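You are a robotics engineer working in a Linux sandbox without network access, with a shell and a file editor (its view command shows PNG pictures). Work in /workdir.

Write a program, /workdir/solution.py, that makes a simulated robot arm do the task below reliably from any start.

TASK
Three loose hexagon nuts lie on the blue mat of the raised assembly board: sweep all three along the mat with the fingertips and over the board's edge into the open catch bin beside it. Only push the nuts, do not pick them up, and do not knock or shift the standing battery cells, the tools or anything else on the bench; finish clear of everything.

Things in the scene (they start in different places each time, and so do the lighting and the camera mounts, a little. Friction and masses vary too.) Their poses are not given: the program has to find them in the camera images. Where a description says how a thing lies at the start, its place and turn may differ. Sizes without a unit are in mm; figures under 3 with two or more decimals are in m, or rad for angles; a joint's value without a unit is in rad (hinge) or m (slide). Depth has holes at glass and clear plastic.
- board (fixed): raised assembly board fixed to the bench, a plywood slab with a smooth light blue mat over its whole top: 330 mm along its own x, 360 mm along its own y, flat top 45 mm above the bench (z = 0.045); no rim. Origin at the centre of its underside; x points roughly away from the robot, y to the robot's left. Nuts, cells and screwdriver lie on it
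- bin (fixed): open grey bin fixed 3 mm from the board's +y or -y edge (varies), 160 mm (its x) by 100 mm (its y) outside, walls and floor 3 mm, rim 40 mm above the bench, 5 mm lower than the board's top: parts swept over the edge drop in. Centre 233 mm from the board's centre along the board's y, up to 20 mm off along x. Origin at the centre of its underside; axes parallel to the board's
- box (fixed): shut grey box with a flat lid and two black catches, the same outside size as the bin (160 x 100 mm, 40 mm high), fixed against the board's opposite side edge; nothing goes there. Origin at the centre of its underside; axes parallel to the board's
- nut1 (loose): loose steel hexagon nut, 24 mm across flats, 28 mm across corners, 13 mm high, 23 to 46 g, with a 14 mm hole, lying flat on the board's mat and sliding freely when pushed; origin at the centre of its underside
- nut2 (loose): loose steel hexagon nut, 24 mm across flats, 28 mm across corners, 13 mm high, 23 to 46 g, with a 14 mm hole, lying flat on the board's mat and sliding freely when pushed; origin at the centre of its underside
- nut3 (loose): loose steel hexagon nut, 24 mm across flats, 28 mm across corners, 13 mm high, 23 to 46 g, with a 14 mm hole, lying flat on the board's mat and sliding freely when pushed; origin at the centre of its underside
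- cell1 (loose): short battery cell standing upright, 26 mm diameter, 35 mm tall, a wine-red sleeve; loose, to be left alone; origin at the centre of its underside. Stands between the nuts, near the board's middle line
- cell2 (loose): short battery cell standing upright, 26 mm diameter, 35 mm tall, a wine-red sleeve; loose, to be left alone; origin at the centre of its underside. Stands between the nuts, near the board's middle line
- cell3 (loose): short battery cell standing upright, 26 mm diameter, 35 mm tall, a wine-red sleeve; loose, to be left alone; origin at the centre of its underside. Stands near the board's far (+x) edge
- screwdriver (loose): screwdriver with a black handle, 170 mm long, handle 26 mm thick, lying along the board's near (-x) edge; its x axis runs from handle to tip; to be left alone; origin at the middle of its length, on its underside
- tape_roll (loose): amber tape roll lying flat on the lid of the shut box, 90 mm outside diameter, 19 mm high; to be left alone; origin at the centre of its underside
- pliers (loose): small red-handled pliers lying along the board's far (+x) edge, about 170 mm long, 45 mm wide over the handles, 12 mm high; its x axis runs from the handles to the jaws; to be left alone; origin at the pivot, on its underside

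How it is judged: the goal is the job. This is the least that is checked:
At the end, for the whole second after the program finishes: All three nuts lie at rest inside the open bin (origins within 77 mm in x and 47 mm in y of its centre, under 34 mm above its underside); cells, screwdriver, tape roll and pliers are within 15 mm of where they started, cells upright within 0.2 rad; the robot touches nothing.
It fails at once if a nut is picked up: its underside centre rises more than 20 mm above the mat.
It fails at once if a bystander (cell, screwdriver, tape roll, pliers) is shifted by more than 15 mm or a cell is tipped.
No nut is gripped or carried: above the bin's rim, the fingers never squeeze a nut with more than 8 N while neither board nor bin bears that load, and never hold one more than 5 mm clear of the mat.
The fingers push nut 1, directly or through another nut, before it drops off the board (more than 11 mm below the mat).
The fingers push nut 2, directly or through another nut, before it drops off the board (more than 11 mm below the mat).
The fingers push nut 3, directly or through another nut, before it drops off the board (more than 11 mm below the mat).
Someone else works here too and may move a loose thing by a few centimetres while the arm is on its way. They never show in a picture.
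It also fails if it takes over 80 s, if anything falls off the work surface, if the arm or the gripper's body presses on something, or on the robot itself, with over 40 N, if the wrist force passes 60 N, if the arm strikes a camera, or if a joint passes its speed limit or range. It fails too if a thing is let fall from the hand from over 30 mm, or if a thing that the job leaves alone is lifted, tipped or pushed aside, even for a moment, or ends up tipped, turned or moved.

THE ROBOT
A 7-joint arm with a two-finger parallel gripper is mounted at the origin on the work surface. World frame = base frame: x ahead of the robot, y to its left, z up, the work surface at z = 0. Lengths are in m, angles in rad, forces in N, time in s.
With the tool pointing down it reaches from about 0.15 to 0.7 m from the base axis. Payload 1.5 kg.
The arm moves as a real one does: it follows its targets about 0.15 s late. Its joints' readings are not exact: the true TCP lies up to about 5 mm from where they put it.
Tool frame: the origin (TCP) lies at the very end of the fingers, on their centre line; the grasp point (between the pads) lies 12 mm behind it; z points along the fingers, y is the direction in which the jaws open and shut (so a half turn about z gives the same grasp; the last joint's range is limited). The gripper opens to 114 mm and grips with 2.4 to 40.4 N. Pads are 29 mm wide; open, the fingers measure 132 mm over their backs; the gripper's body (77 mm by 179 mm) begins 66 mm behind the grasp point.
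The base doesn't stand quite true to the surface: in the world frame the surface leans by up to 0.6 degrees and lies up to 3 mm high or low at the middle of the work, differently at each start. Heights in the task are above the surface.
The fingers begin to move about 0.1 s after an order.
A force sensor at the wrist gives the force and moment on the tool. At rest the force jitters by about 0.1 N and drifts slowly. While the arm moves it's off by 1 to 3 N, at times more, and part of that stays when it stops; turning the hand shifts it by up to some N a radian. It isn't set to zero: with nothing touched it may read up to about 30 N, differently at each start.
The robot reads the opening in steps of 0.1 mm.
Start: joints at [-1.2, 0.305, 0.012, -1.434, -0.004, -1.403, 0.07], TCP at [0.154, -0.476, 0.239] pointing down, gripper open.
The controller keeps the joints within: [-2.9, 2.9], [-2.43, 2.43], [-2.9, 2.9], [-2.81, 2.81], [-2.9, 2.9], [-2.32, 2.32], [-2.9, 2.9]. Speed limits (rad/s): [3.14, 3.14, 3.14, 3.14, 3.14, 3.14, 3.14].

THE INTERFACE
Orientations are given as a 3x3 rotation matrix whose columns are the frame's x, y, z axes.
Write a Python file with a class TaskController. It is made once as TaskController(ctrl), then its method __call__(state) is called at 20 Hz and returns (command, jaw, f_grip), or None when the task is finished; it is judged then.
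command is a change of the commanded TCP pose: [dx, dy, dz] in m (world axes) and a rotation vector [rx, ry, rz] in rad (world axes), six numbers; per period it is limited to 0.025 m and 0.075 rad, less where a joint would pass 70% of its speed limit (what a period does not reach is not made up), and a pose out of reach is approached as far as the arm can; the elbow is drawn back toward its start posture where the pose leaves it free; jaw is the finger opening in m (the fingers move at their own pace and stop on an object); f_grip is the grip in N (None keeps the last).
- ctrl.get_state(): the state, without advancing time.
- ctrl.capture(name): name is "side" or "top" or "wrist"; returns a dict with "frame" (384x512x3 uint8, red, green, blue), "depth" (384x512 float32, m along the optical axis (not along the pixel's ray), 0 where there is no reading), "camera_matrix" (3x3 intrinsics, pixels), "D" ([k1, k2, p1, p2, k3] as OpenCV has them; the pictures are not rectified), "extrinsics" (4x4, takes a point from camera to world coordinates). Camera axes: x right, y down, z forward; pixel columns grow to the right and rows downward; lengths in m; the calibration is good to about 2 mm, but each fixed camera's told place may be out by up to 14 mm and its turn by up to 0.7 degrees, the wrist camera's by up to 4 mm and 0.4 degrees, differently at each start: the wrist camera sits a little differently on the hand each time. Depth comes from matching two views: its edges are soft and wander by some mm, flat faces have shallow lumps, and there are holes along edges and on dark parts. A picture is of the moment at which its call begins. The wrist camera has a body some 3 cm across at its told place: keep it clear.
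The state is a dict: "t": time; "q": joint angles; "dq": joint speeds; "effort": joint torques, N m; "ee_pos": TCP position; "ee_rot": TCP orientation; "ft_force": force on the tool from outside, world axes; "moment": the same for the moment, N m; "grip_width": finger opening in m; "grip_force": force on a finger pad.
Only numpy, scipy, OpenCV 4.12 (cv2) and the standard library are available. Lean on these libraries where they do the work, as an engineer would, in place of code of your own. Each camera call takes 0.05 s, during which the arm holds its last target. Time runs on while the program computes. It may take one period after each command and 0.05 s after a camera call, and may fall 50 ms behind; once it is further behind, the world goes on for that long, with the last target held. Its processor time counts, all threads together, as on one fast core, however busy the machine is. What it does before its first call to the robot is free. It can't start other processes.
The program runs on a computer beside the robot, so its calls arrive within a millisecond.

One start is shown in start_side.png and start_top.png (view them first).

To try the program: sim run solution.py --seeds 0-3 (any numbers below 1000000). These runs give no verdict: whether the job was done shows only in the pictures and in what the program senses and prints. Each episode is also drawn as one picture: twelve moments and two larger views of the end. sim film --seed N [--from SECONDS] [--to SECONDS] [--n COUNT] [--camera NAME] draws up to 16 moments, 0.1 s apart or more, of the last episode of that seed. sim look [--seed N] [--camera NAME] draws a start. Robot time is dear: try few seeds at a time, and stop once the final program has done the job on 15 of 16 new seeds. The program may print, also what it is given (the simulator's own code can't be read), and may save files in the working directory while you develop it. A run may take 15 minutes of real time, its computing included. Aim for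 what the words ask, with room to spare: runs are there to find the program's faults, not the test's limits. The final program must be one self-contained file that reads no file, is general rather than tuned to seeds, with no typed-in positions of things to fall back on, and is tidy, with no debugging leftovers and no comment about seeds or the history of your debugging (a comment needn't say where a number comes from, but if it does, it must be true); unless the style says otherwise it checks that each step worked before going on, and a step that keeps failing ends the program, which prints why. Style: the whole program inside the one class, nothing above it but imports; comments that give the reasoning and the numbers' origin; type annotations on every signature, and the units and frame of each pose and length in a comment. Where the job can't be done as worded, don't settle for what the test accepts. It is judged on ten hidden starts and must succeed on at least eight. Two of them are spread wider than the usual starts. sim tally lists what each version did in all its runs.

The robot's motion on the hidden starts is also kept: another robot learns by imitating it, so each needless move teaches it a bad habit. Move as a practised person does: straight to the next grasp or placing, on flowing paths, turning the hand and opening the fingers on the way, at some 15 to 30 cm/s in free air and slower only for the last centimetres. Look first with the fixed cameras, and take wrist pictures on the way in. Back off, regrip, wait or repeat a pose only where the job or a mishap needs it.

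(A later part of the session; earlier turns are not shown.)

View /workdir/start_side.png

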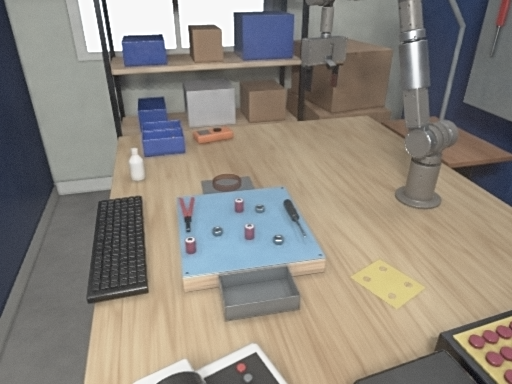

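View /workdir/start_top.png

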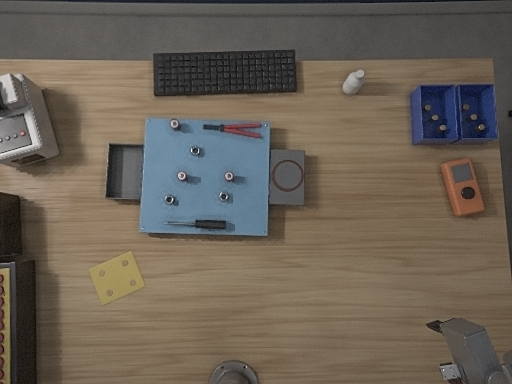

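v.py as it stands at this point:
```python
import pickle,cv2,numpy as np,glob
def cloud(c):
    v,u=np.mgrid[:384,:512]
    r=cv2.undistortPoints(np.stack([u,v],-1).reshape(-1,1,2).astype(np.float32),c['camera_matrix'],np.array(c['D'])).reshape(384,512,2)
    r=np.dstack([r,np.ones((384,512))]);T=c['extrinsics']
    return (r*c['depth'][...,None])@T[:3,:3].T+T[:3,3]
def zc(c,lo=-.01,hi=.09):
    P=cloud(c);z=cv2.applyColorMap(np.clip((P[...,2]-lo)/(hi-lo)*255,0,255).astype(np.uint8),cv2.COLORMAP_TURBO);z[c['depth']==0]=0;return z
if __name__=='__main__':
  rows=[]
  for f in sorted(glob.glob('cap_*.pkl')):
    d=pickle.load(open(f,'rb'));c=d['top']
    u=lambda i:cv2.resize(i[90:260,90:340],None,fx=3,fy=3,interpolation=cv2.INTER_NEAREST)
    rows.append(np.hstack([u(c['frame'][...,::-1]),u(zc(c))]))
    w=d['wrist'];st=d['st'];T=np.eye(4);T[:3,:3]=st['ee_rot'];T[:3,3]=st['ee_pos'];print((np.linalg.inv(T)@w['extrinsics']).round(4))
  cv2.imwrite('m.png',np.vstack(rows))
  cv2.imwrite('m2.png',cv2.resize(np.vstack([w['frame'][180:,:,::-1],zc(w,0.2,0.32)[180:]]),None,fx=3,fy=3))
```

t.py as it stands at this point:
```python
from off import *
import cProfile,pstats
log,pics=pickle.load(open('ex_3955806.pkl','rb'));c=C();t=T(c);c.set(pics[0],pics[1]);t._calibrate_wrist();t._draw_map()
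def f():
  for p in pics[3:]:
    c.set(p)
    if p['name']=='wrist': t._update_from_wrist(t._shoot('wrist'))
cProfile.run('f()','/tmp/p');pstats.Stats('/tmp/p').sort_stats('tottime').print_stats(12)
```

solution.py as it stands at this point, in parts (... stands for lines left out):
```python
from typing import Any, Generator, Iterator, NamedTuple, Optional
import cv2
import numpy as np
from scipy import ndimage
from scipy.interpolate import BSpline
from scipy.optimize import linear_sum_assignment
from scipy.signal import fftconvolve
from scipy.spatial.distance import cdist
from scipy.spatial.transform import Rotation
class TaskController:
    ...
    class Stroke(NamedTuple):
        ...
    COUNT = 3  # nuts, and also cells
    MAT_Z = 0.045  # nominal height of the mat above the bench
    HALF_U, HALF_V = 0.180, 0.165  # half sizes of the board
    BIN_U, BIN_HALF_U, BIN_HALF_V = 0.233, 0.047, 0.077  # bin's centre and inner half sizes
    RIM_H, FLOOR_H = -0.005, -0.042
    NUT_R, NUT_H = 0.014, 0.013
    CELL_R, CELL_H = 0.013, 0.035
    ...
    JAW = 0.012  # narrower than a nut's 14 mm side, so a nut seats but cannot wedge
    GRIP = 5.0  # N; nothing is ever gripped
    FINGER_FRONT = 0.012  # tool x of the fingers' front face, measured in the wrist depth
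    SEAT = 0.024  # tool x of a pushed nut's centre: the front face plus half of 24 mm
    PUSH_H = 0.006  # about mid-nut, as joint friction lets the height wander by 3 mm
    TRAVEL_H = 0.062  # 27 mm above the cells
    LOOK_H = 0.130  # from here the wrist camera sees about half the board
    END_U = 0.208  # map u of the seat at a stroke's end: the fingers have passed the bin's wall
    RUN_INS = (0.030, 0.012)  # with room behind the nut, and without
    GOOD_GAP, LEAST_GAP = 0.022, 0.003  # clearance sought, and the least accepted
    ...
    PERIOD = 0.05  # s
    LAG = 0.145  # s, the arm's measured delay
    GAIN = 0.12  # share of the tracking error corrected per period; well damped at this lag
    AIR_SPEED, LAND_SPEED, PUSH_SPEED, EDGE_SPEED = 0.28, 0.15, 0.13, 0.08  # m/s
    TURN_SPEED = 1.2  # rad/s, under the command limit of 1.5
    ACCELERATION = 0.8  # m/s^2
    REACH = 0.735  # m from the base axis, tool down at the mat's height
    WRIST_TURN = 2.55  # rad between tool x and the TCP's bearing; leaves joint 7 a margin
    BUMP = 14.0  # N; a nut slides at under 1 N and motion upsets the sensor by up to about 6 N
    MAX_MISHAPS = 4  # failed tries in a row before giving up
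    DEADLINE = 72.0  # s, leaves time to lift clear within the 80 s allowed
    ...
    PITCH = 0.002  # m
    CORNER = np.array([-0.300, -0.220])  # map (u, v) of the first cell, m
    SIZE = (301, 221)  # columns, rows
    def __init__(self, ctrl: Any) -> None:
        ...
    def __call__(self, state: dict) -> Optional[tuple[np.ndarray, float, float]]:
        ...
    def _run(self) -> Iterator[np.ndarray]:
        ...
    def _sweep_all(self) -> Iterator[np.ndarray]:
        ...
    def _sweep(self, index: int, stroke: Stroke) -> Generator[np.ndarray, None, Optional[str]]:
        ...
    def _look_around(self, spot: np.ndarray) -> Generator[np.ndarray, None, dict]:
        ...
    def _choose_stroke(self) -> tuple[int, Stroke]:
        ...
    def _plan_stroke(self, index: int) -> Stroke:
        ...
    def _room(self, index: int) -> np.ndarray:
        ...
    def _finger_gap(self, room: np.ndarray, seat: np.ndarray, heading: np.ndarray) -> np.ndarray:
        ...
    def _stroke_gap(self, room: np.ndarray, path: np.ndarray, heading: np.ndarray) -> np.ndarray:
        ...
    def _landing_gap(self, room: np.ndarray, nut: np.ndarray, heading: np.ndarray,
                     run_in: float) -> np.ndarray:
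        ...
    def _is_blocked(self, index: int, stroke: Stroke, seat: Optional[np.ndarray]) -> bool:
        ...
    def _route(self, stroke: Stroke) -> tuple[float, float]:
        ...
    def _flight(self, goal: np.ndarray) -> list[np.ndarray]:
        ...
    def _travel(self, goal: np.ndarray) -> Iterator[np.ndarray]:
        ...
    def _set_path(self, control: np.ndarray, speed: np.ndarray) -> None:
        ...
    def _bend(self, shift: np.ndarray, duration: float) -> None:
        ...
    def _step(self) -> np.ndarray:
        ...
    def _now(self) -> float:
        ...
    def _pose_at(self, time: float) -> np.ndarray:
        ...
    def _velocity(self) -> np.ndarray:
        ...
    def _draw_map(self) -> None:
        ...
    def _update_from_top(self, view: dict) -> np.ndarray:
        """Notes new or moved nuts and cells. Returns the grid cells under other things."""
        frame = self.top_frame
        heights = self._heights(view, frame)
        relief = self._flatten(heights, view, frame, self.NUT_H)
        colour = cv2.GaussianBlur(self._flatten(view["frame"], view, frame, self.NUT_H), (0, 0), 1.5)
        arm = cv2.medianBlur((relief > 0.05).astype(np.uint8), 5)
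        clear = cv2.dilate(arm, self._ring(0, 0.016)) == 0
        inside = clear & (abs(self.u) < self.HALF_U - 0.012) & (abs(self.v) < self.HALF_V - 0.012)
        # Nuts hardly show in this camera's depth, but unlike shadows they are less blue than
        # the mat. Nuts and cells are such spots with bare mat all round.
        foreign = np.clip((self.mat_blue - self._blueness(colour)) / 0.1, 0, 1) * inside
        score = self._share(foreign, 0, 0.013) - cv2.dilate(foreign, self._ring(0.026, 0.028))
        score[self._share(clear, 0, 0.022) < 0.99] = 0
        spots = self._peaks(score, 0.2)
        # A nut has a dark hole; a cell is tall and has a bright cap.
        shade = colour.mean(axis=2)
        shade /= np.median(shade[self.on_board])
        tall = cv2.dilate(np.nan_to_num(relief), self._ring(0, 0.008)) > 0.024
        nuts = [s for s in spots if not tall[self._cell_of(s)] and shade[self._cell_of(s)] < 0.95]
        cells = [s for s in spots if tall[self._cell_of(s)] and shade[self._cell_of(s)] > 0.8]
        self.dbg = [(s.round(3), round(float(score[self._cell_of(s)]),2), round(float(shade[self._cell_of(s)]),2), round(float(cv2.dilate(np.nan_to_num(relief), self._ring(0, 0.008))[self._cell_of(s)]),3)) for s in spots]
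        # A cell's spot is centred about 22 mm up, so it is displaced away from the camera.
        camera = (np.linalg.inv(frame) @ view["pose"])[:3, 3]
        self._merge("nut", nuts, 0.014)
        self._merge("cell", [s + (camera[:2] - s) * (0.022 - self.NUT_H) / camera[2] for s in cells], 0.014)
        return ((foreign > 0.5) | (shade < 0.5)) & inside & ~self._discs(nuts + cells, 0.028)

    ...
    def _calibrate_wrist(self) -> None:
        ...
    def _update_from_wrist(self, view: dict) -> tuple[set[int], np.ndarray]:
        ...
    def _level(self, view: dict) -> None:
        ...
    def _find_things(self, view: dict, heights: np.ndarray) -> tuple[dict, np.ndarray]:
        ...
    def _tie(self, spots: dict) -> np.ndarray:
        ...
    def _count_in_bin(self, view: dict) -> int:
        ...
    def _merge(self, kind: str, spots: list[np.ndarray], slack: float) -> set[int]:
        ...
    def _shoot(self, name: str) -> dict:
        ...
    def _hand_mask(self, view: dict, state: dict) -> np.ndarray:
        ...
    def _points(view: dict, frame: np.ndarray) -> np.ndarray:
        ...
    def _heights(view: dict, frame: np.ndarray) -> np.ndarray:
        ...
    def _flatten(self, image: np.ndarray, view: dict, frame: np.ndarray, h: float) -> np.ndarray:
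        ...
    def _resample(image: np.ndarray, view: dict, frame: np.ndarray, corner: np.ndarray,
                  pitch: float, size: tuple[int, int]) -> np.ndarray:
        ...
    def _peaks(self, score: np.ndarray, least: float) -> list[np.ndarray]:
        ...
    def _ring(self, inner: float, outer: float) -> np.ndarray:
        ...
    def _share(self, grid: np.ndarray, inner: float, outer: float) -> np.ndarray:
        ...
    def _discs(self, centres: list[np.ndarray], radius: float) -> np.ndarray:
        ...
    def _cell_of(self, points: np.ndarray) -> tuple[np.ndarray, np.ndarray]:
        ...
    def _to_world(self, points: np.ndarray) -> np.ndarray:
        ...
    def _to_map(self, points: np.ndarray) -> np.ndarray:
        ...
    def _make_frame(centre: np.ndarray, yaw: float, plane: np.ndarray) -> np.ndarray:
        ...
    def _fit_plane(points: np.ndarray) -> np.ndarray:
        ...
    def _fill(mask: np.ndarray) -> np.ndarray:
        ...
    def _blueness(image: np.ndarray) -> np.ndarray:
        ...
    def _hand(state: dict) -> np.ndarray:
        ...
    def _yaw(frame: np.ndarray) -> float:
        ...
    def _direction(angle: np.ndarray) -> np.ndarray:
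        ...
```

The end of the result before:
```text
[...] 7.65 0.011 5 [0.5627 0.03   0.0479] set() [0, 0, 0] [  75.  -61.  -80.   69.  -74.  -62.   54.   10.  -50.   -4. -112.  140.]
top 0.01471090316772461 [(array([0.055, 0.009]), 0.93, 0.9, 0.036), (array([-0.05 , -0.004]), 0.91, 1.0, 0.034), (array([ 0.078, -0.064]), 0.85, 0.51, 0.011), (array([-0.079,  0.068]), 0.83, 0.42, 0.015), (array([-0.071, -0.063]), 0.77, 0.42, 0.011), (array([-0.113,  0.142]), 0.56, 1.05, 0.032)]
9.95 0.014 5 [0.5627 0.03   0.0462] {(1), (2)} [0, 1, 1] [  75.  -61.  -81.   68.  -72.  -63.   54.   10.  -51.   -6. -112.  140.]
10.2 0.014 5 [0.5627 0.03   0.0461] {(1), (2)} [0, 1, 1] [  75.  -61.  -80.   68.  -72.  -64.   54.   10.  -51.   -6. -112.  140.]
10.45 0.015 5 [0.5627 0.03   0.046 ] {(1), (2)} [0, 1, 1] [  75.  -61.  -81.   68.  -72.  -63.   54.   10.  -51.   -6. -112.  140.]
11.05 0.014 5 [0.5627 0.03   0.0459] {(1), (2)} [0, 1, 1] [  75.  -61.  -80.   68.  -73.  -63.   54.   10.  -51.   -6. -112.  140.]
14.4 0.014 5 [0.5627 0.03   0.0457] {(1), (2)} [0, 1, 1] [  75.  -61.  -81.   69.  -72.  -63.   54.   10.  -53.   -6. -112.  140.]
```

```bash
cd /workdir; sed -i 's/shade\[self._cell_of(s)\] > 0.8\]/shade[self._cell_of(s)] > 0.6]/; s/self._ring(0, 0.008)) > 0.024/self._ring(0, 0.008)) > 0.023/' solution.py
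cat > an.py <<'E'
import pickle,sys,numpy as np
np.set_printoptions(precision=1,suppress=True,linewidth=200)
for f in sys.argv[1:]:
  if f=='-v':continue
  d=pickle.load(open(f,'rb'));L=d['L']
  if '-v' in sys.argv: print('\n'.join(e for e in d['E']))
  else: print('\n'.join(e for e in d['E'] if 'ROUTE' in e))
  h=np.array([(np.linalg.inv(l['frame'])@np.r_[l['st']['ee_pos'],1])[2] for l in L]);ref=np.array([l['ref'] for l in L]);p=np.array([l['st']['ee_pos'] for l in L]);low=ref[:,2]<.0065
  gap=[]
  for l,hh in zip(L,h):
    if hh<.04:
      F=np.linalg.inv(l['frame']);R=l['st']['ee_rot'];c=(np.c_[l['things']['cell'],np.zeros(len(l['things']['cell'])),np.ones(len(l['things']['cell']))]@l['frame'].T)[:,:2]
      q=abs((c-l['st']['ee_pos'][:2])@R[:2,:2])-[.0145,.018];gap.append((np.linalg.norm(np.maximum(q,0),axis=1)-.013).min())
  print(f,'h low',h[low].min()*1000//.1/10,h[low].max()*1000//.1/10,'xy err %.1f'%(np.linalg.norm(p[low,:2]-ref[low,:2],axis=1).max()*1000),'F %.1f'%max(np.linalg.norm(l['f']) for l in L),'cellgap %.0f'%(min(gap)*1000),[e.split()[2] for e in d['E'] if 'BIN' in e])
E
sh mk.sh; sim run dev.py --seeds 1-2; python3 an.py -v rec/*.pkl
```

```text
seed 1: ran (15.2 s, 0.05 s of it while the program computed)
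  peaks (forces smoothed over 0.04 s; joint_speed as a share of its limit): {'wrist_N': 3.83, 'joint_speed': 0.33}
  printed:
    Done: all three nuts were swept into the bin.
    rec/3893049.pkl mount [0.0003 0.0026 0.0011] bin_v -0.014 tie [ 0.008 -0.014  0.007]
seed 2: ran (16.6 s)
  peaks (forces smoothed over 0.04 s; joint_speed as a share of its limit): {'wrist_N': 3.08, 'joint_speed': 0.28}
  printed:
    Done: all three nuts were swept into the bin.
    rec/3955806.pkl mount [ 0.0015 -0.0009  0.    ] bin_v -0.008 tie [-0.014  0.001 -0.008]
seed 1 drawn, picture: /workdir/pics/film_6_1.png
seed 2 drawn, picture: /workdir/pics/film_6_2.png
2 run
0.15 TOP [56, 75, 98, -64, -95, -60, 62, 7, -48, 5, -95, 137] [(array([0.062, 0.009]), 0.91, 0.98, 0.039), (array([-0.049,  0.006]), 0.82, 1.05, 0.036), (array([0.056, 0.075]), 0.7, 0.35, 0.012), (array([ 0.098, -0.064]), 0.69, 0.5, 0.011), (array([-0.095, -0.06 ]), 0.66, 0.53, 0.011), (array([-0.096,  0.14 ]), 0.59, 1.16, 0.033)]
0.15 ROUTE from [ 0.098 -0.064] to [ 0.208 -0.029] head [17. 14.] [0.03  0.021 0.12 ] low/touch/end 2.92 3.27 4.41
1.65 W h=153.0 ties 0 rel [] | [56, 75, 98, -64, -95, -60, 62, 7, -48, 5, -95, 137]
1.85 W h=144.9 ties 2 rel [[-15.9, -136.2]] | [56, 75, 98, -63, -95, -60, 62, 6, -48, 5, -95, 137]
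2.20 W h=136.2 ties 4 rel [[36.6, -199.9], [33.1, -54.4]] | [56, 76, 97, -63, -95, -60, 62, 6, -47, 4, -95, 137]
2.40 W h=123.2 ties 4 rel [[58.9, -161.9], [56.3, -16.4]] | [56, 76, 97, -63, -95, -60, 61, 7, -48, 5, -95, 137]
2.60 W h=94.8 ties 4 rel [[62.1, -146.2], [60.1, -0.4]] | [56, 76, 97, -63, -95, -60, 62, 7, -48, 5, -95, 137]
2.80 W h=60.1 ties 4 rel [[58.2, -145.4], [56.7, 0.2]] | [56, 77, 97, -63, -95, -60, 62, 7, -48, 5, -95, 137]
3.00 W h=30.1 ties 4 rel [[55.0, -144.6], [53.6, 0.4]] | [56, 76, 97, -63, -95, -60, 62, 7, -48, 5, -95, 137]
3.20 W h=8.5 ties 4 rel [[44.8, 0.0]] | [56, 76, 97, -63, -95, -60, 63, 8, -48, 5, -95, 137]
3.40 W h=2.6 ties 4 rel [[24.6, -2.9]] | [56, 76, 98, -62, -95, -60, 63, 8, -48, 5, -95, 137]
3.60 W h=3.2 ties 4 rel [[22.2, -0.4]] | [56, 76, 118, -56, -95, -60, 63, 8, -48, 5, -95, 137]
4.55 BIN 2
4.60 TOP [56, 76, -95, -60, 63, 8, -48, 5, -95, 137] [(array([0.062, 0.009]), 0.88, 0.98, 0.037), (array([-0.049,  0.006]), 0.82, 1.05, 0.037), (array([0.057, 0.076]), 0.68, 0.32, 0.015), (array([-0.095, -0.06 ]), 0.67, 0.53, 0.013), (array([-0.096,  0.14 ]), 0.58, 1.18, 0.032)]
4.60 ROUTE from [0.056 0.076] to [0.208 0.016] head [-17. -28.] [0.03  0.027 0.171] low/touch/end 6.11 6.46 7.97
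5.55 W h=65.0 ties 4 rel [[-33.6, -44.0]] | [56, 79, -95, -60, 63, 8, -48, 5, -95, 137]
5.75 W h=63.8 ties 4 rel [[8.9, -18.2]] | [56, 78, -95, -60, 61, 10, -48, 5, -95, 137]
5.95 W h=56.2 ties 4 rel [[41.0, -5.7]] | [56, 78, -95, -60, 61, 10, -45, 8, -95, 137]
6.15 W h=34.8 ties 4 rel [[54.0, -1.4]] | [55, 78, -95, -60, 61, 11, -48, 9, -95, 137]
6.35 W h=11.4 ties 4 rel [[46.9, -0.6]] | [55, 78, -95, -60, 61, 11, -48, 9, -95, 137]
6.55 W h=1.0 ties 4 rel [[25.4, -0.8]] | [56, 78, -95, -60, 62, 11, -48, 9, -95, 137]
6.75 W h=1.9 ties 4 rel [[24.7, -4.4]] | [76, 75, -95, -60, 62, 11, -48, 9, -95, 137]
7.05 W h=6.2 ties 4 rel [[22.3, 0.3]] | [112, 59, -95, -60, 64, 11, -48, 9, -95, 137]
7.35 W h=6.3 ties 4 rel [[22.6, 0.2]] | [142, 47, -95, -60, 64, 11, -48, 9, -95, 137]
8.10 BIN 3
8.15 TOP [-95, -60, 64, 11, -48, 9, -95, 137] [(array([0.062, 0.009]), 0.93, 0.98, 0.039), (array([-0.049,  0.006]), 0.79, 1.05, 0.035), (array([-0.095, -0.06 ]), 0.7, 0.53, 0.009), (array([-0.096,  0.14 ]), 0.58, 1.17, 0.034)]
8.15 ROUTE from [-0.095 -0.06 ] to [ 0.208 -0.059] head [ 0. -0.] [0.03  0.031 0.319] low/touch/end 10.11 10.46 13.02
9.55 W h=63.0 ties 4 rel [] | [-95, -60, 60, 8, -48, 6, -95, 137]
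9.75 W h=62.9 ties 4 rel [[1.5, 11.3]] | [-96, -57, 60, 8, -49, 5, -95, 137]
9.95 W h=57.2 ties 4 rel [[36.6, 1.8]] | [-97, -58, 60, 8, -50, 5, -95, 137]
10.15 W h=35.8 ties 4 rel [[51.0, -0.1]] | [-97, -58, 60, 8, -50, 5, -95, 137]
10.35 W h=10.6 ties 4 rel [[47.1, -0.9]] | [-96, -58, 60, 8, -50, 5, -95, 137]
10.55 W h=3.7 ties 4 rel [[27.5, -0.6]] | [-96, -58, 60, 8, -49, 5, -95, 137]
10.75 W h=1.2 ties 4 rel [[23.2, -0.3]] | [-80, -59, 60, 8, -49, 5, -95, 137]
11.05 W h=5.5 ties 4 rel [[22.4, -0.0]] | [-40, -58, 60, 8, -48, 5, -95, 137]
11.35 W h=6.4 ties 4 rel [[22.5, 0.3]] | [-6, -58, 60, 7, -45, 7, -95, 137]
11.65 W h=6.3 ties 4 rel [[22.5, -0.2]] | [35, -57, 61, 8, -45, 7, -95, 137]
11.95 W h=7.3 ties 4 rel [[22.7, -0.2]] | [77, -58, 62, 8, -45, 7, -95, 137]
12.25 W h=5.3 ties 4 rel [[22.2, 0.1]] | [110, -56, 62, 8, -45, 7, -95, 137]
13.15 BIN 6
rec/3893049.pkl h low 0.8 7.3 xy err 4.0 F 5.5 cellgap 30 ['2', '3', '6']
0.10 TOP [78, -64, -79, 68, -71, -63, 55, 8, -49, -5, -111, 139] [(array([0.055, 0.009]), 0.95, 0.88, 0.035), (array([-0.05 , -0.004]), 0.91, 0.97, 0.034), (array([ 0.078, -0.064]), 0.84, 0.52, 0.011), (array([-0.079,  0.068]), 0.83, 0.4, 0.013), (array([-0.071, -0.063]), 0.76, 0.49, 0.013), (array([-0.113,  0.142]), 0.6, 1.03, 0.033)]
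0.10 ROUTE from [ 0.078 -0.064] to [ 0.208 -0.023] head [17. 14.] [0.03  0.023 0.138] low/touch/end 3.06 3.41 4.71
1.75 W h=154.7 ties 2 rel [[-104.8, -147.8]] | [76, -63, -79, 68, -71, -63, 57, 7, -49, -5, -111, 139]
2.25 W h=138.8 ties 3 rel [[-12.8, -47.4], [-119.9, -223.1]] | [77, -64, -79, 70, -71, -63, 56, 6, -49, -5, -111, 139]
2.45 W h=130.4 ties 4 rel [[29.3, -11.5], [-77.1, -185.5]] | [76, -63, -79, 69, -71, -63, 55, 7, -47, -6, -111, 139]
2.65 W h=109.8 ties 4 rel [[51.0, 6.6], [-58.2, -167.1]] | [77, -64, -80, 69, -71, -63, 54, 7, -48, -5, -111, 139]
2.85 W h=75.4 ties 4 rel [[54.6, 6.2], [-55.0, -167.9]] | [77, -63, -79, 71, -71, -63, 55, 7, -48, -5, -111, 139]
3.05 W h=43.5 ties 4 rel [[53.9, 3.0], [-56.8, -169.2]] | [77, -62, -79, 70, -71, -63, 55, 7, -45, -4, -111, 139]
3.25 W h=16.7 ties 4 rel [[51.2, 0.3]] | [76, -63, -79, 70, -71, -63, 55, 8, -45, -4, -111, 139]
3.45 W h=4.9 ties 4 rel [[33.6, 0.3]] | [76, -62, -79, 70, -71, -63, 55, 8, -45, -4, -111, 139]
3.65 W h=2.3 ties 4 rel [[23.5, 0.8]] | [89, -62, -79, 70, -71, -63, 56, 8, -45, -4, -111, 139]
3.95 W h=3.9 ties 4 rel [[22.8, 0.1]] | [125, -47, -79, 70, -71, -63, 56, 8, -45, -4, -111, 139]
4.85 BIN 1
4.90 TOP [-79, 70, -71, -63, 56, 8, -45, -4, -111, 139] [(array([0.055, 0.01 ]), 0.91, 0.79, 0.037), (array([-0.05 , -0.004]), 0.9, 0.93, 0.034), (array([-0.079,  0.069]), 0.82, 0.39, 0.009), (array([-0.07 , -0.062]), 0.76, 0.41, 0.013), (array([-0.113,  0.142]), 0.59, 1.01, 0.03)]
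4.90 ROUTE from [-0.071 -0.063] to [ 0.208 -0.053] head [-0. -0.] [0.03  0.024 0.295] low/touch/end 6.73 7.08 9.44
6.15 W h=64.0 ties 4 rel [[-52.6, -128.8]] | [-80, 70, -71, -63, 54, 7, -49, -5, -111, 139]
6.35 W h=63.8 ties 4 rel [[-8.9, -127.1]] | [-80, 69, -71, -63, 54, 7, -49, -6, -111, 139]
6.55 W h=57.9 ties 4 rel [[27.5, -130.5], [32.5, 1.9]] | [-80, 70, -72, -63, 54, 7, -50, -6, -111, 139]
6.75 W h=38.6 ties 4 rel [[45.3, -131.5], [52.1, 0.2]] | [-80, 69, -72, -63, 54, 7, -50, -7, -111, 139]
6.95 W h=13.2 ties 4 rel [[41.5, -131.3], [49.3, -0.3]] | [-80, 69, -72, -62, 54, 7, -50, -6, -111, 139]
7.15 W h=2.9 ties 4 rel [[22.2, -134.1], [29.5, -2.9]] | [-80, 69, -72, -62, 54, 7, -49, -6, -111, 139]
7.35 W h=2.0 ties 4 rel [[2.8, -132.1], [21.7, -0.1]] | [-80, 69, -60, -63, 54, 7, -49, -5, -111, 139]
7.65 W h=4.5 ties 4 rel [[-32.0, -133.6], [22.0, 0.1]] | [-79, 70, -20, -61, 52, 7, -49, -5, -111, 139]
7.95 W h=6.1 ties 4 rel [[21.7, 0.3]] | [-79, 70, 17, -60, 54, 7, -49, -5, -111, 139]
8.25 W h=6.6 ties 4 rel [[22.0, 0.3]] | [-79, 70, 56, -58, 55, 8, -49, -5, -111, 139]
8.55 W h=6.5 ties 4 rel [[22.0, 0.2]] | [-79, 70, 95, -56, 55, 8, -49, -5, -111, 139]
8.85 W h=7.0 ties 4 rel [[21.7, 0.2]] | [-79, 70, 135, -55, 55, 8, -49, -5, -111, 139]
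9.55 BIN 3
9.60 TOP [-79, 70, 55, 8, -49, -5, -111, 139] [(array([0.056, 0.01 ]), 0.91, 0.79, 0.038), (array([-0.05 , -0.004]), 0.89, 0.93, 0.033), (array([-0.079,  0.069]), 0.83, 0.4, 0.011), (array([-0.113,  0.142]), 0.59, 1.0, 0.031)]
9.60 ROUTE from [-0.079  0.07 ] to [0.208 0.022] head [  0. -28.] [0.03  0.021 0.305] low/touch/end 11.54 11.89 14.43
10.95 W h=62.4 ties 4 rel [[-47.6, -40.8]] | [-81, 71, 52, 9, -49, -5, -111, 139]
11.15 W h=61.9 ties 4 rel [[-3.5, -22.7]] | [-81, 70, 52, 9, -50, -4, -112, 141]
11.35 W h=56.9 ties 4 rel [[33.1, -7.3]] | [-82, 69, 52, 9, -51, -4, -113, 140]
11.55 W h=36.9 ties 4 rel [[51.3, -1.1]] | [-81, 69, 52, 9, -51, -4, -113, 140]
11.75 W h=13.1 ties 4 rel [[51.3, -0.4]] | [-82, 70, 52, 9, -51, -3, -113, 140]
11.95 W h=1.2 ties 4 rel [[32.3, -1.6]] | [-81, 70, 52, 9, -51, -3, -112, 141]
12.15 W h=2.2 ties 4 rel [[22.3, 0.8]] | [-68, 67, 52, 9, -51, -3, -112, 141]
12.45 W h=6.1 ties 4 rel [[22.2, 0.2]] | [-28, 69, 52, 9, -50, -2, -112, 141]
12.75 W h=6.5 ties 4 rel [[22.1, 0.2]] | [6, 66, 52, 10, -50, -2, -112, 141]
13.05 W h=6.0 ties 4 rel [[22.4, 0.4]] | [48, 63, 53, 11, -50, -2, -112, 141]
13.35 W h=5.9 ties 4 rel [[22.2, 0.2]] | [85, 58, 54, 11, -50, -2, -112, 141]
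13.65 W h=5.8 ties 4 rel [[21.4, 0.3]] | [124, 50, 54, 11, -50, -2, -112, 141]
14.55 BIN 5
rec/3955806.pkl h low 1.1 7.1 xy err 6.3 F 10.7 cellgap 20 ['1', '3', '5']
```

View /workdir/pics/film_6_2.png

```bash
cd /workdir; cat > t.py <<'E'
from v import *
np.set_printoptions(precision=1,suppress=True,linewidth=200)
rows=[]
for f in sorted(glob.glob('rec/*.pkl')):
    d=pickle.load(open(f,'rb'));ts=[float(e.split()[0])-.05 for e in d['E'] if 'BIN' in e]
    w=[min([p for p in d['P'] if p['name']=='wrist'],key=lambda p:abs(p['st']['t']-t)) for t in ts]+[d['P'][-1]]
    rows+= [np.hstack([c['frame'][:300,:,::-1] for c in w]),np.hstack([zc(c,0,.06)[:300] for c in w])]
cv2.imwrite('m.png',np.vstack(rows))
for l in d['L']:
    st=l['st']
    if 9.3<st['t']<12.6:
        h=(np.linalg.inv(l['frame'])@np.r_[st['ee_pos'],1])[2]
        print(round(st['t'],2),'ref h %.1f h %.1f'%(l['ref'][2]*1000,h*1000),l['ref'][:2]*1000,(st['ee_pos'][:2]-l['ref'][:2])*1000,l['f'],(st['dq']*100).round())
E
python3 t.py
```

View /workdir/m.png

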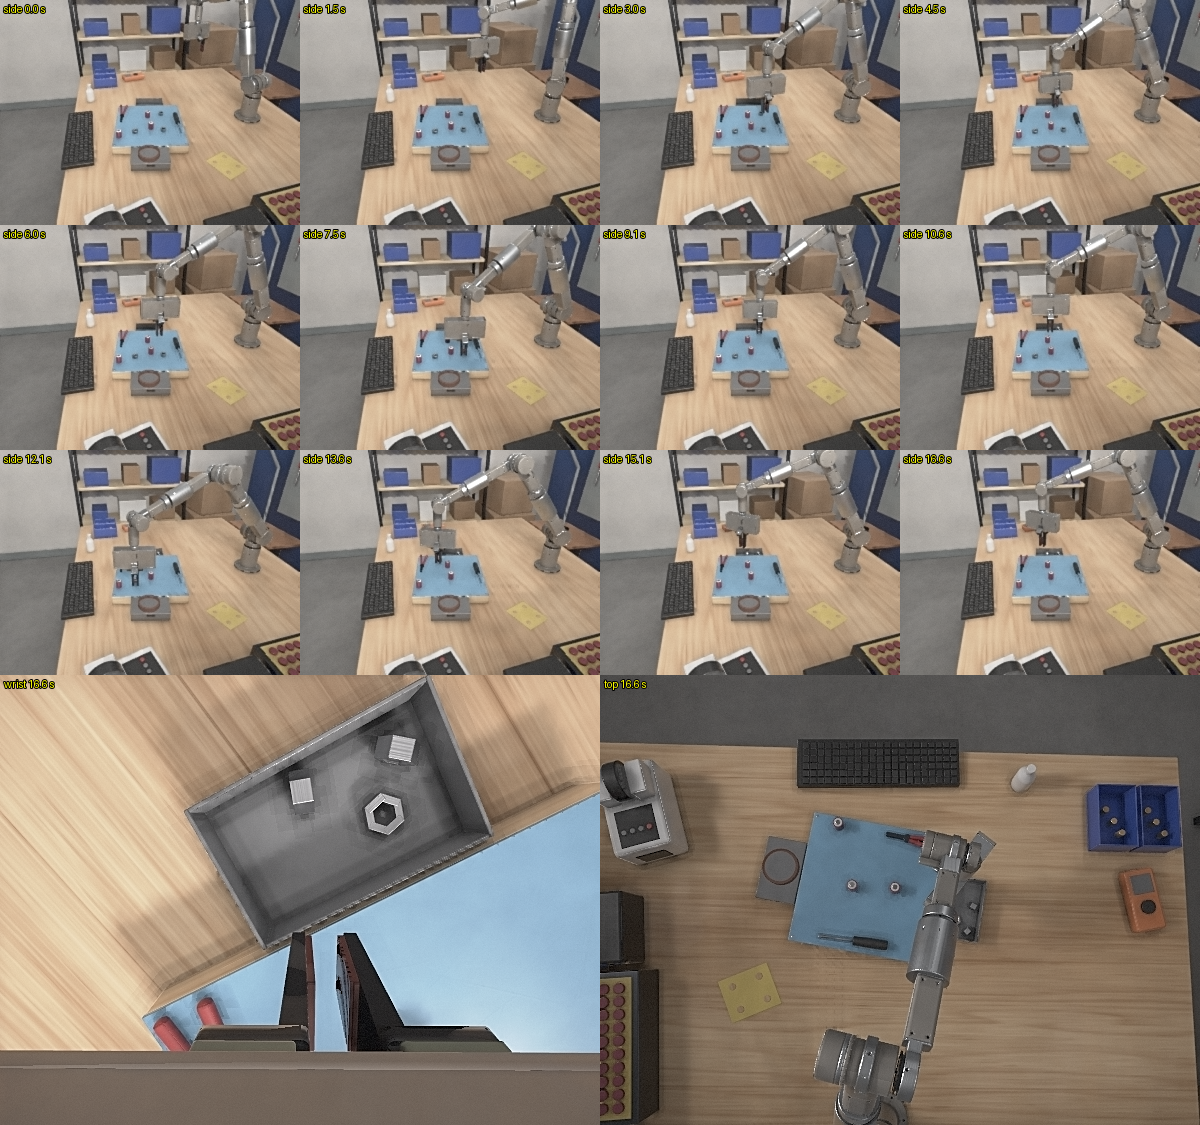

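```text
9.35 ref h 6.0 h 5.4 [ 482.8 -126.5] [-0.3 -1.6] [0.5 0.6 0.7] [-15.   3.  -3.   4.   2.   0. -13.]
9.4 ref h 6.0 h 5.4 [ 482.2 -130.5] [-0.  -1.6] [-0.3  0.6  0.5] [-13.   3.  -2.   4.   2.   0. -11.]
9.45 ref h 6.0 h 5.4 [ 481.7 -134.5] [ 0.4 -0.9] [ 0.1  0.3 -0. ] [-10.   2.  -2.   3.   1.   0. -10.]
9.5 ref h 6.0 h 5.4 [ 480.7 -141.1] [1.1 3.1] [-0.5 -0.8 -0.8] [-7.  1. -1.  2.  1.  0. -7.]
9.65 ref h 6.0 h 5.5 [ 480.7 -141.1] [1.2 1.1] [-0.3  0.  -0.1] [-0. -0. -0.  1. -0. -1. -1.]
9.7 ref h 6.0 h 5.7 [ 480.7 -141.1] [1.1 1.2] [-0.1 -0.  -0.1] [ 0.  0. -0.  1. -0. -3. -1.]
9.75 ref h 6.1 h 6.0 [ 480.7 -141.1] [0.8 1.4] [-0.1 -0.2 -0.5] [ 1.  0. -0.  4. -0. -9. -0.]
9.8 ref h 7.3 h 6.9 [ 480.7 -141.1] [0.4 1.8] [-0.1 -0.3 -1.4] [  1.  -4.   0.   5.   1. -14.   1.]
9.85 ref h 10.5 h 10.0 [ 480.8 -141. ] [-0.   2.2] [-0.3  0.4 -1.4] [  1. -11.  -0.  11.   1. -25.   1.]
9.9 ref h 15.8 h 15.7 [ 480.9 -140.7] [-0.1  2.2] [-0.4 -0.4 -0.6] [  2. -17.  -0.  17.   0. -34.   6.]
9.95 ref h 22.9 h 23.2 [ 481.4 -139.9] [-0.1  1.7] [-0.5 -0.6 -0.4] [  3. -19.  -0.  21.  -2. -39.  10.]
10.0 ref h 31.9 h 31.2 [ 482.5 -138. ] [0.1 0.1] [-1.1  0.3  1.3] [  8. -17.  -1.  23. -11. -37.  21.]
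10.05 ref h 41.0 h 38.9 [ 484.6 -134.6] [ 0.3 -1. ] [0.2 0.2 1.1] [ 14. -14.   3.  24.  -3. -35.  22.]
10.1 ref h 48.3 h 45.6 [ 487.2 -130.1] [ 0.6 -1.3] [ 0.6 -0.7 -0.6] [ 18.  -9.   5.  24.  -3. -31.  25.]
10.15 ref h 54.0 h 51.1 [ 490.6 -124.5] [ 0.8 -1.4] [-0.5  0.1 -0.5] [ 23.  -4.   7.  24.  -5. -26.  31.]
10.2 ref h 58.2 h 55.3 [ 494.7 -117.6] [ 1.3 -1. ] [-0.9 -1.2  0. ] [ 28.   1.   9.  25.  -4. -21.  37.]
10.25 ref h 60.9 h 58.9 [ 499.7 -109.2] [ 1.6 -0.3] [ 0.4 -1.1  0.1] [ 33.   0.  10.  26.  -4. -23.  43.]
10.3 ref h 62.0 h 62.2 [505.7 -99. ] [ 2.  -0.4] [ 1.1  0.  -0.9] [ 36.   8.  12.  30.  -5. -13.  47.]
10.35 ref h 62.0 h 63.9 [512.7 -87.2] [ 2.  -0.9] [ 0.2  0.5 -0.1] [ 38.  13.  12.  31.  -5. -16.  49.]
10.4 ref h 62.0 h 64.9 [519.9 -75.2] [ 1.5 -1.1] [-0.9  0.8 -0.3] [ 39.  17.  12.  32.  -5. -17.  50.]
10.45 ref h 62.0 h 65.3 [527.1 -63.2] [ 1.1 -1.2] [-0.2  0.6  0.2] [ 38.  20.  12.  35.  -6. -15.  50.]
10.5 ref h 62.0 h 65.4 [534.2 -51.1] [ 0.9 -1.1] [-0.1  0.6  0.9] [ 38.  22.  12.  38.  -6. -16.  50.]
10.55 ref h 62.0 h 65.3 [541.4 -39.1] [ 0.7 -0.9] [ 0.8  0.8 -0.9] [ 38.  25.  12.  40.  -7. -17.  49.]
10.6 ref h 62.0 h 65.0 [548.5 -27.1] [ 0.6 -0.5] [ 0.   0.4 -0.1] [ 38.  26.  12.  42.  -7. -18.  49.]
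10.65 ref h 62.0 h 64.7 [555.7 -15. ] [ 0.5 -0. ] [ 1.1  0.3 -1.3] [ 37.  28.  11.  45.  -7. -19.  48.]
10.7 ref h 62.0 h 64.4 [562.8  -3. ] [0.4 0.5] [0.3 1.9 0.4] [ 37.  29.  11.  48.  -7. -20.  47.]
10.75 ref h 62.0 h 64.0 [570.   9.] [0.3 1.2] [0.3 0.2 0.2] [ 37.  30.  11.  50.  -7. -21.  45.]
10.8 ref h 62.0 h 63.7 [577.1  21.1] [0.2 2.1] [-1.1 -0.9  0.7] [ 33.  31.  12.  52.  -4. -22.  43.]
10.85 ref h 62.0 h 63.4 [584.2  33. ] [0.1 2. ] [-0.5 -1.1  0.6] [ 31.  32.  10.  54.  -8. -23.  42.]
10.9 ref h 62.0 h 63.1 [591.2  44.8] [-0.   1.6] [-0.3 -0.4  1.7] [ 30.  33.  10.  56.  -8. -24.  40.]
10.95 ref h 62.0 h 62.4 [598.1  56.3] [-0.2  1.3] [ 0.4 -0.7  0.1] [ 30.  34.  10.  59.  -9. -29.  40.]
11.05 ref h 62.0 h 61.8 [611.3  78.5] [2.2 2.7] [1.3 1.7 0.8] [ 24.  30.  12.  54.  -4. -21.  33.]
11.1 ref h 62.0 h 62.0 [617.5  89. ] [-0.1  1. ] [-2.  -0.5 -0.4] [ 23.  32.   8.  57. -11. -43.  31.]
11.15 ref h 62.0 h 61.9 [623.4  98.9] [-1.5 -0.4] [-1.6  0.1 -1.1] [ 22.  34.   9.  60.  -8. -24.  32.]
11.25 ref h 61.5 h 60.5 [634.4 117.3] [1.9 0.6] [ 0.8 -0.2 -1. ] [ 22.  29.   8.  49.  -8. -22.  25.]
11.3 ref h 60.3 h 59.4 [639.3 125.7] [-0.5  0.8] [-1.6  0.8  0.7] [ 19.  30.   8.  46.  -7. -28.  23.]
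11.35 ref h 58.1 h 56.9 [643.9 133.4] [-1.7 -0.1] [-2.2 -0.9 -1.3] [16. 30.  5. 37. -6. -5. 21.]
11.45 ref h 50.1 h 47.9 [650.9 145.4] [-0.2  0.5] [2.2 1.3 0.6] [10. 22.  4. 15. -3. -6. 11.]
11.5 ref h 44.7 h 42.9 [652.8 148.9] [-2.5 -0.3] [-1.1  0.7 -0.4] [ 6. 19.  0.  2. -5.  7.  7.]
11.55 ref h 38.2 h 36.9 [653.7 150.8] [-2.7 -0.8] [-0.3 -0.4 -0. ] [ 3. 18. -0. -1. -1. 17.  4.]
11.65 ref h 24.3 h 24.0 [653.4 151.3] [2.  1.2] [ 1.5 -0.  -1.4] [  0.  10.  -1. -14.   0.  18.  -0.]
11.7 ref h 17.8 h 18.3 [652.9 150.5] [0.5 1.4] [-0.3  1.  -0.7] [ -1.   6.  -3. -21.   1.  18.  -4.]
11.75 ref h 12.0 h 13.1 [652.2 148.3] [-0.   1.6] [ 0.2  1.2 -0.5] [ -6.   2.  -4. -24.  -0.  27. -10.]
11.85 ref h 6.2 h 6.0 [650.7 140.1] [-0.5  0. ] [ 0.6 -2.2  0.4] [-12.   0.  -6. -18.   1.  11. -11.]
11.9 ref h 6.0 h 3.0 [649.8 134.8] [-0.8 -0. ] [-0.6 -0.5  0.3] [-12.  -1.  -4. -18.   3.  14. -13.]
11.95 ref h 6.0 h 1.2 [648.9 130. ] [-0.6  0.9] [-0.1  4.5  9.7] [-16.  -9.   8.  -7.   7.   3. -62.]
12.05 ref h 6.0 h 1.3 [647.4 120.8] [-1.3 -1.1] [-0.6  1.2 -0.1] [-16.  -9.   0. -16.   2.  16. -63.]
12.1 ref h 6.0 h 1.7 [646.6 115.6] [-0.7 -1.8] [ 0.3 -0.2 -1.1] [-16. -11.  -5. -18.  18.   8. -28.]
12.15 ref h 6.0 h 2.2 [645.6 109.5] [-1.2 -1.6] [ 0.5  0.6 -1.5] [-16. -12.  -5. -18.   3.   9. -22.]
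12.25 ref h 6.0 h 4.1 [643.5  96.6] [-0.9 -3.1] [ 1.2 -1.3 -1.1] [-19. -10.  -5. -14.   5.   6. -11.]
12.3 ref h 6.0 h 4.8 [642.5  90.2] [-0.4 -3.4] [ 0.2 -0.8 -0.3] [-18. -10.  -5. -15.   4.  11. -13.]
12.35 ref h 6.0 h 5.4 [641.4  83.8] [ 0.  -3.4] [-0.   0.1 -0. ] [-17.  -9.  -5. -15.   5.   8. -12.]
12.4 ref h 6.0 h 6.0 [640.4  77.4] [-0.  -3.3] [-0.5  0.8  0.3] [-16.  -9.  -5. -15.   5.   7. -11.]
12.45 ref h 6.0 h 6.1 [639.3  71. ] [-0.  -2.7] [ 0.3 -0.4 -0.2] [-15.  -8.  -5. -15.   5.   9. -11.]
12.55 ref h 6.0 h 6.6 [637.   58.2] [-0.6 -1.2] [ 0.3 -1.5 -1.1] [-14.  -6.  -5. -12.   4.   3.  -9.]
```

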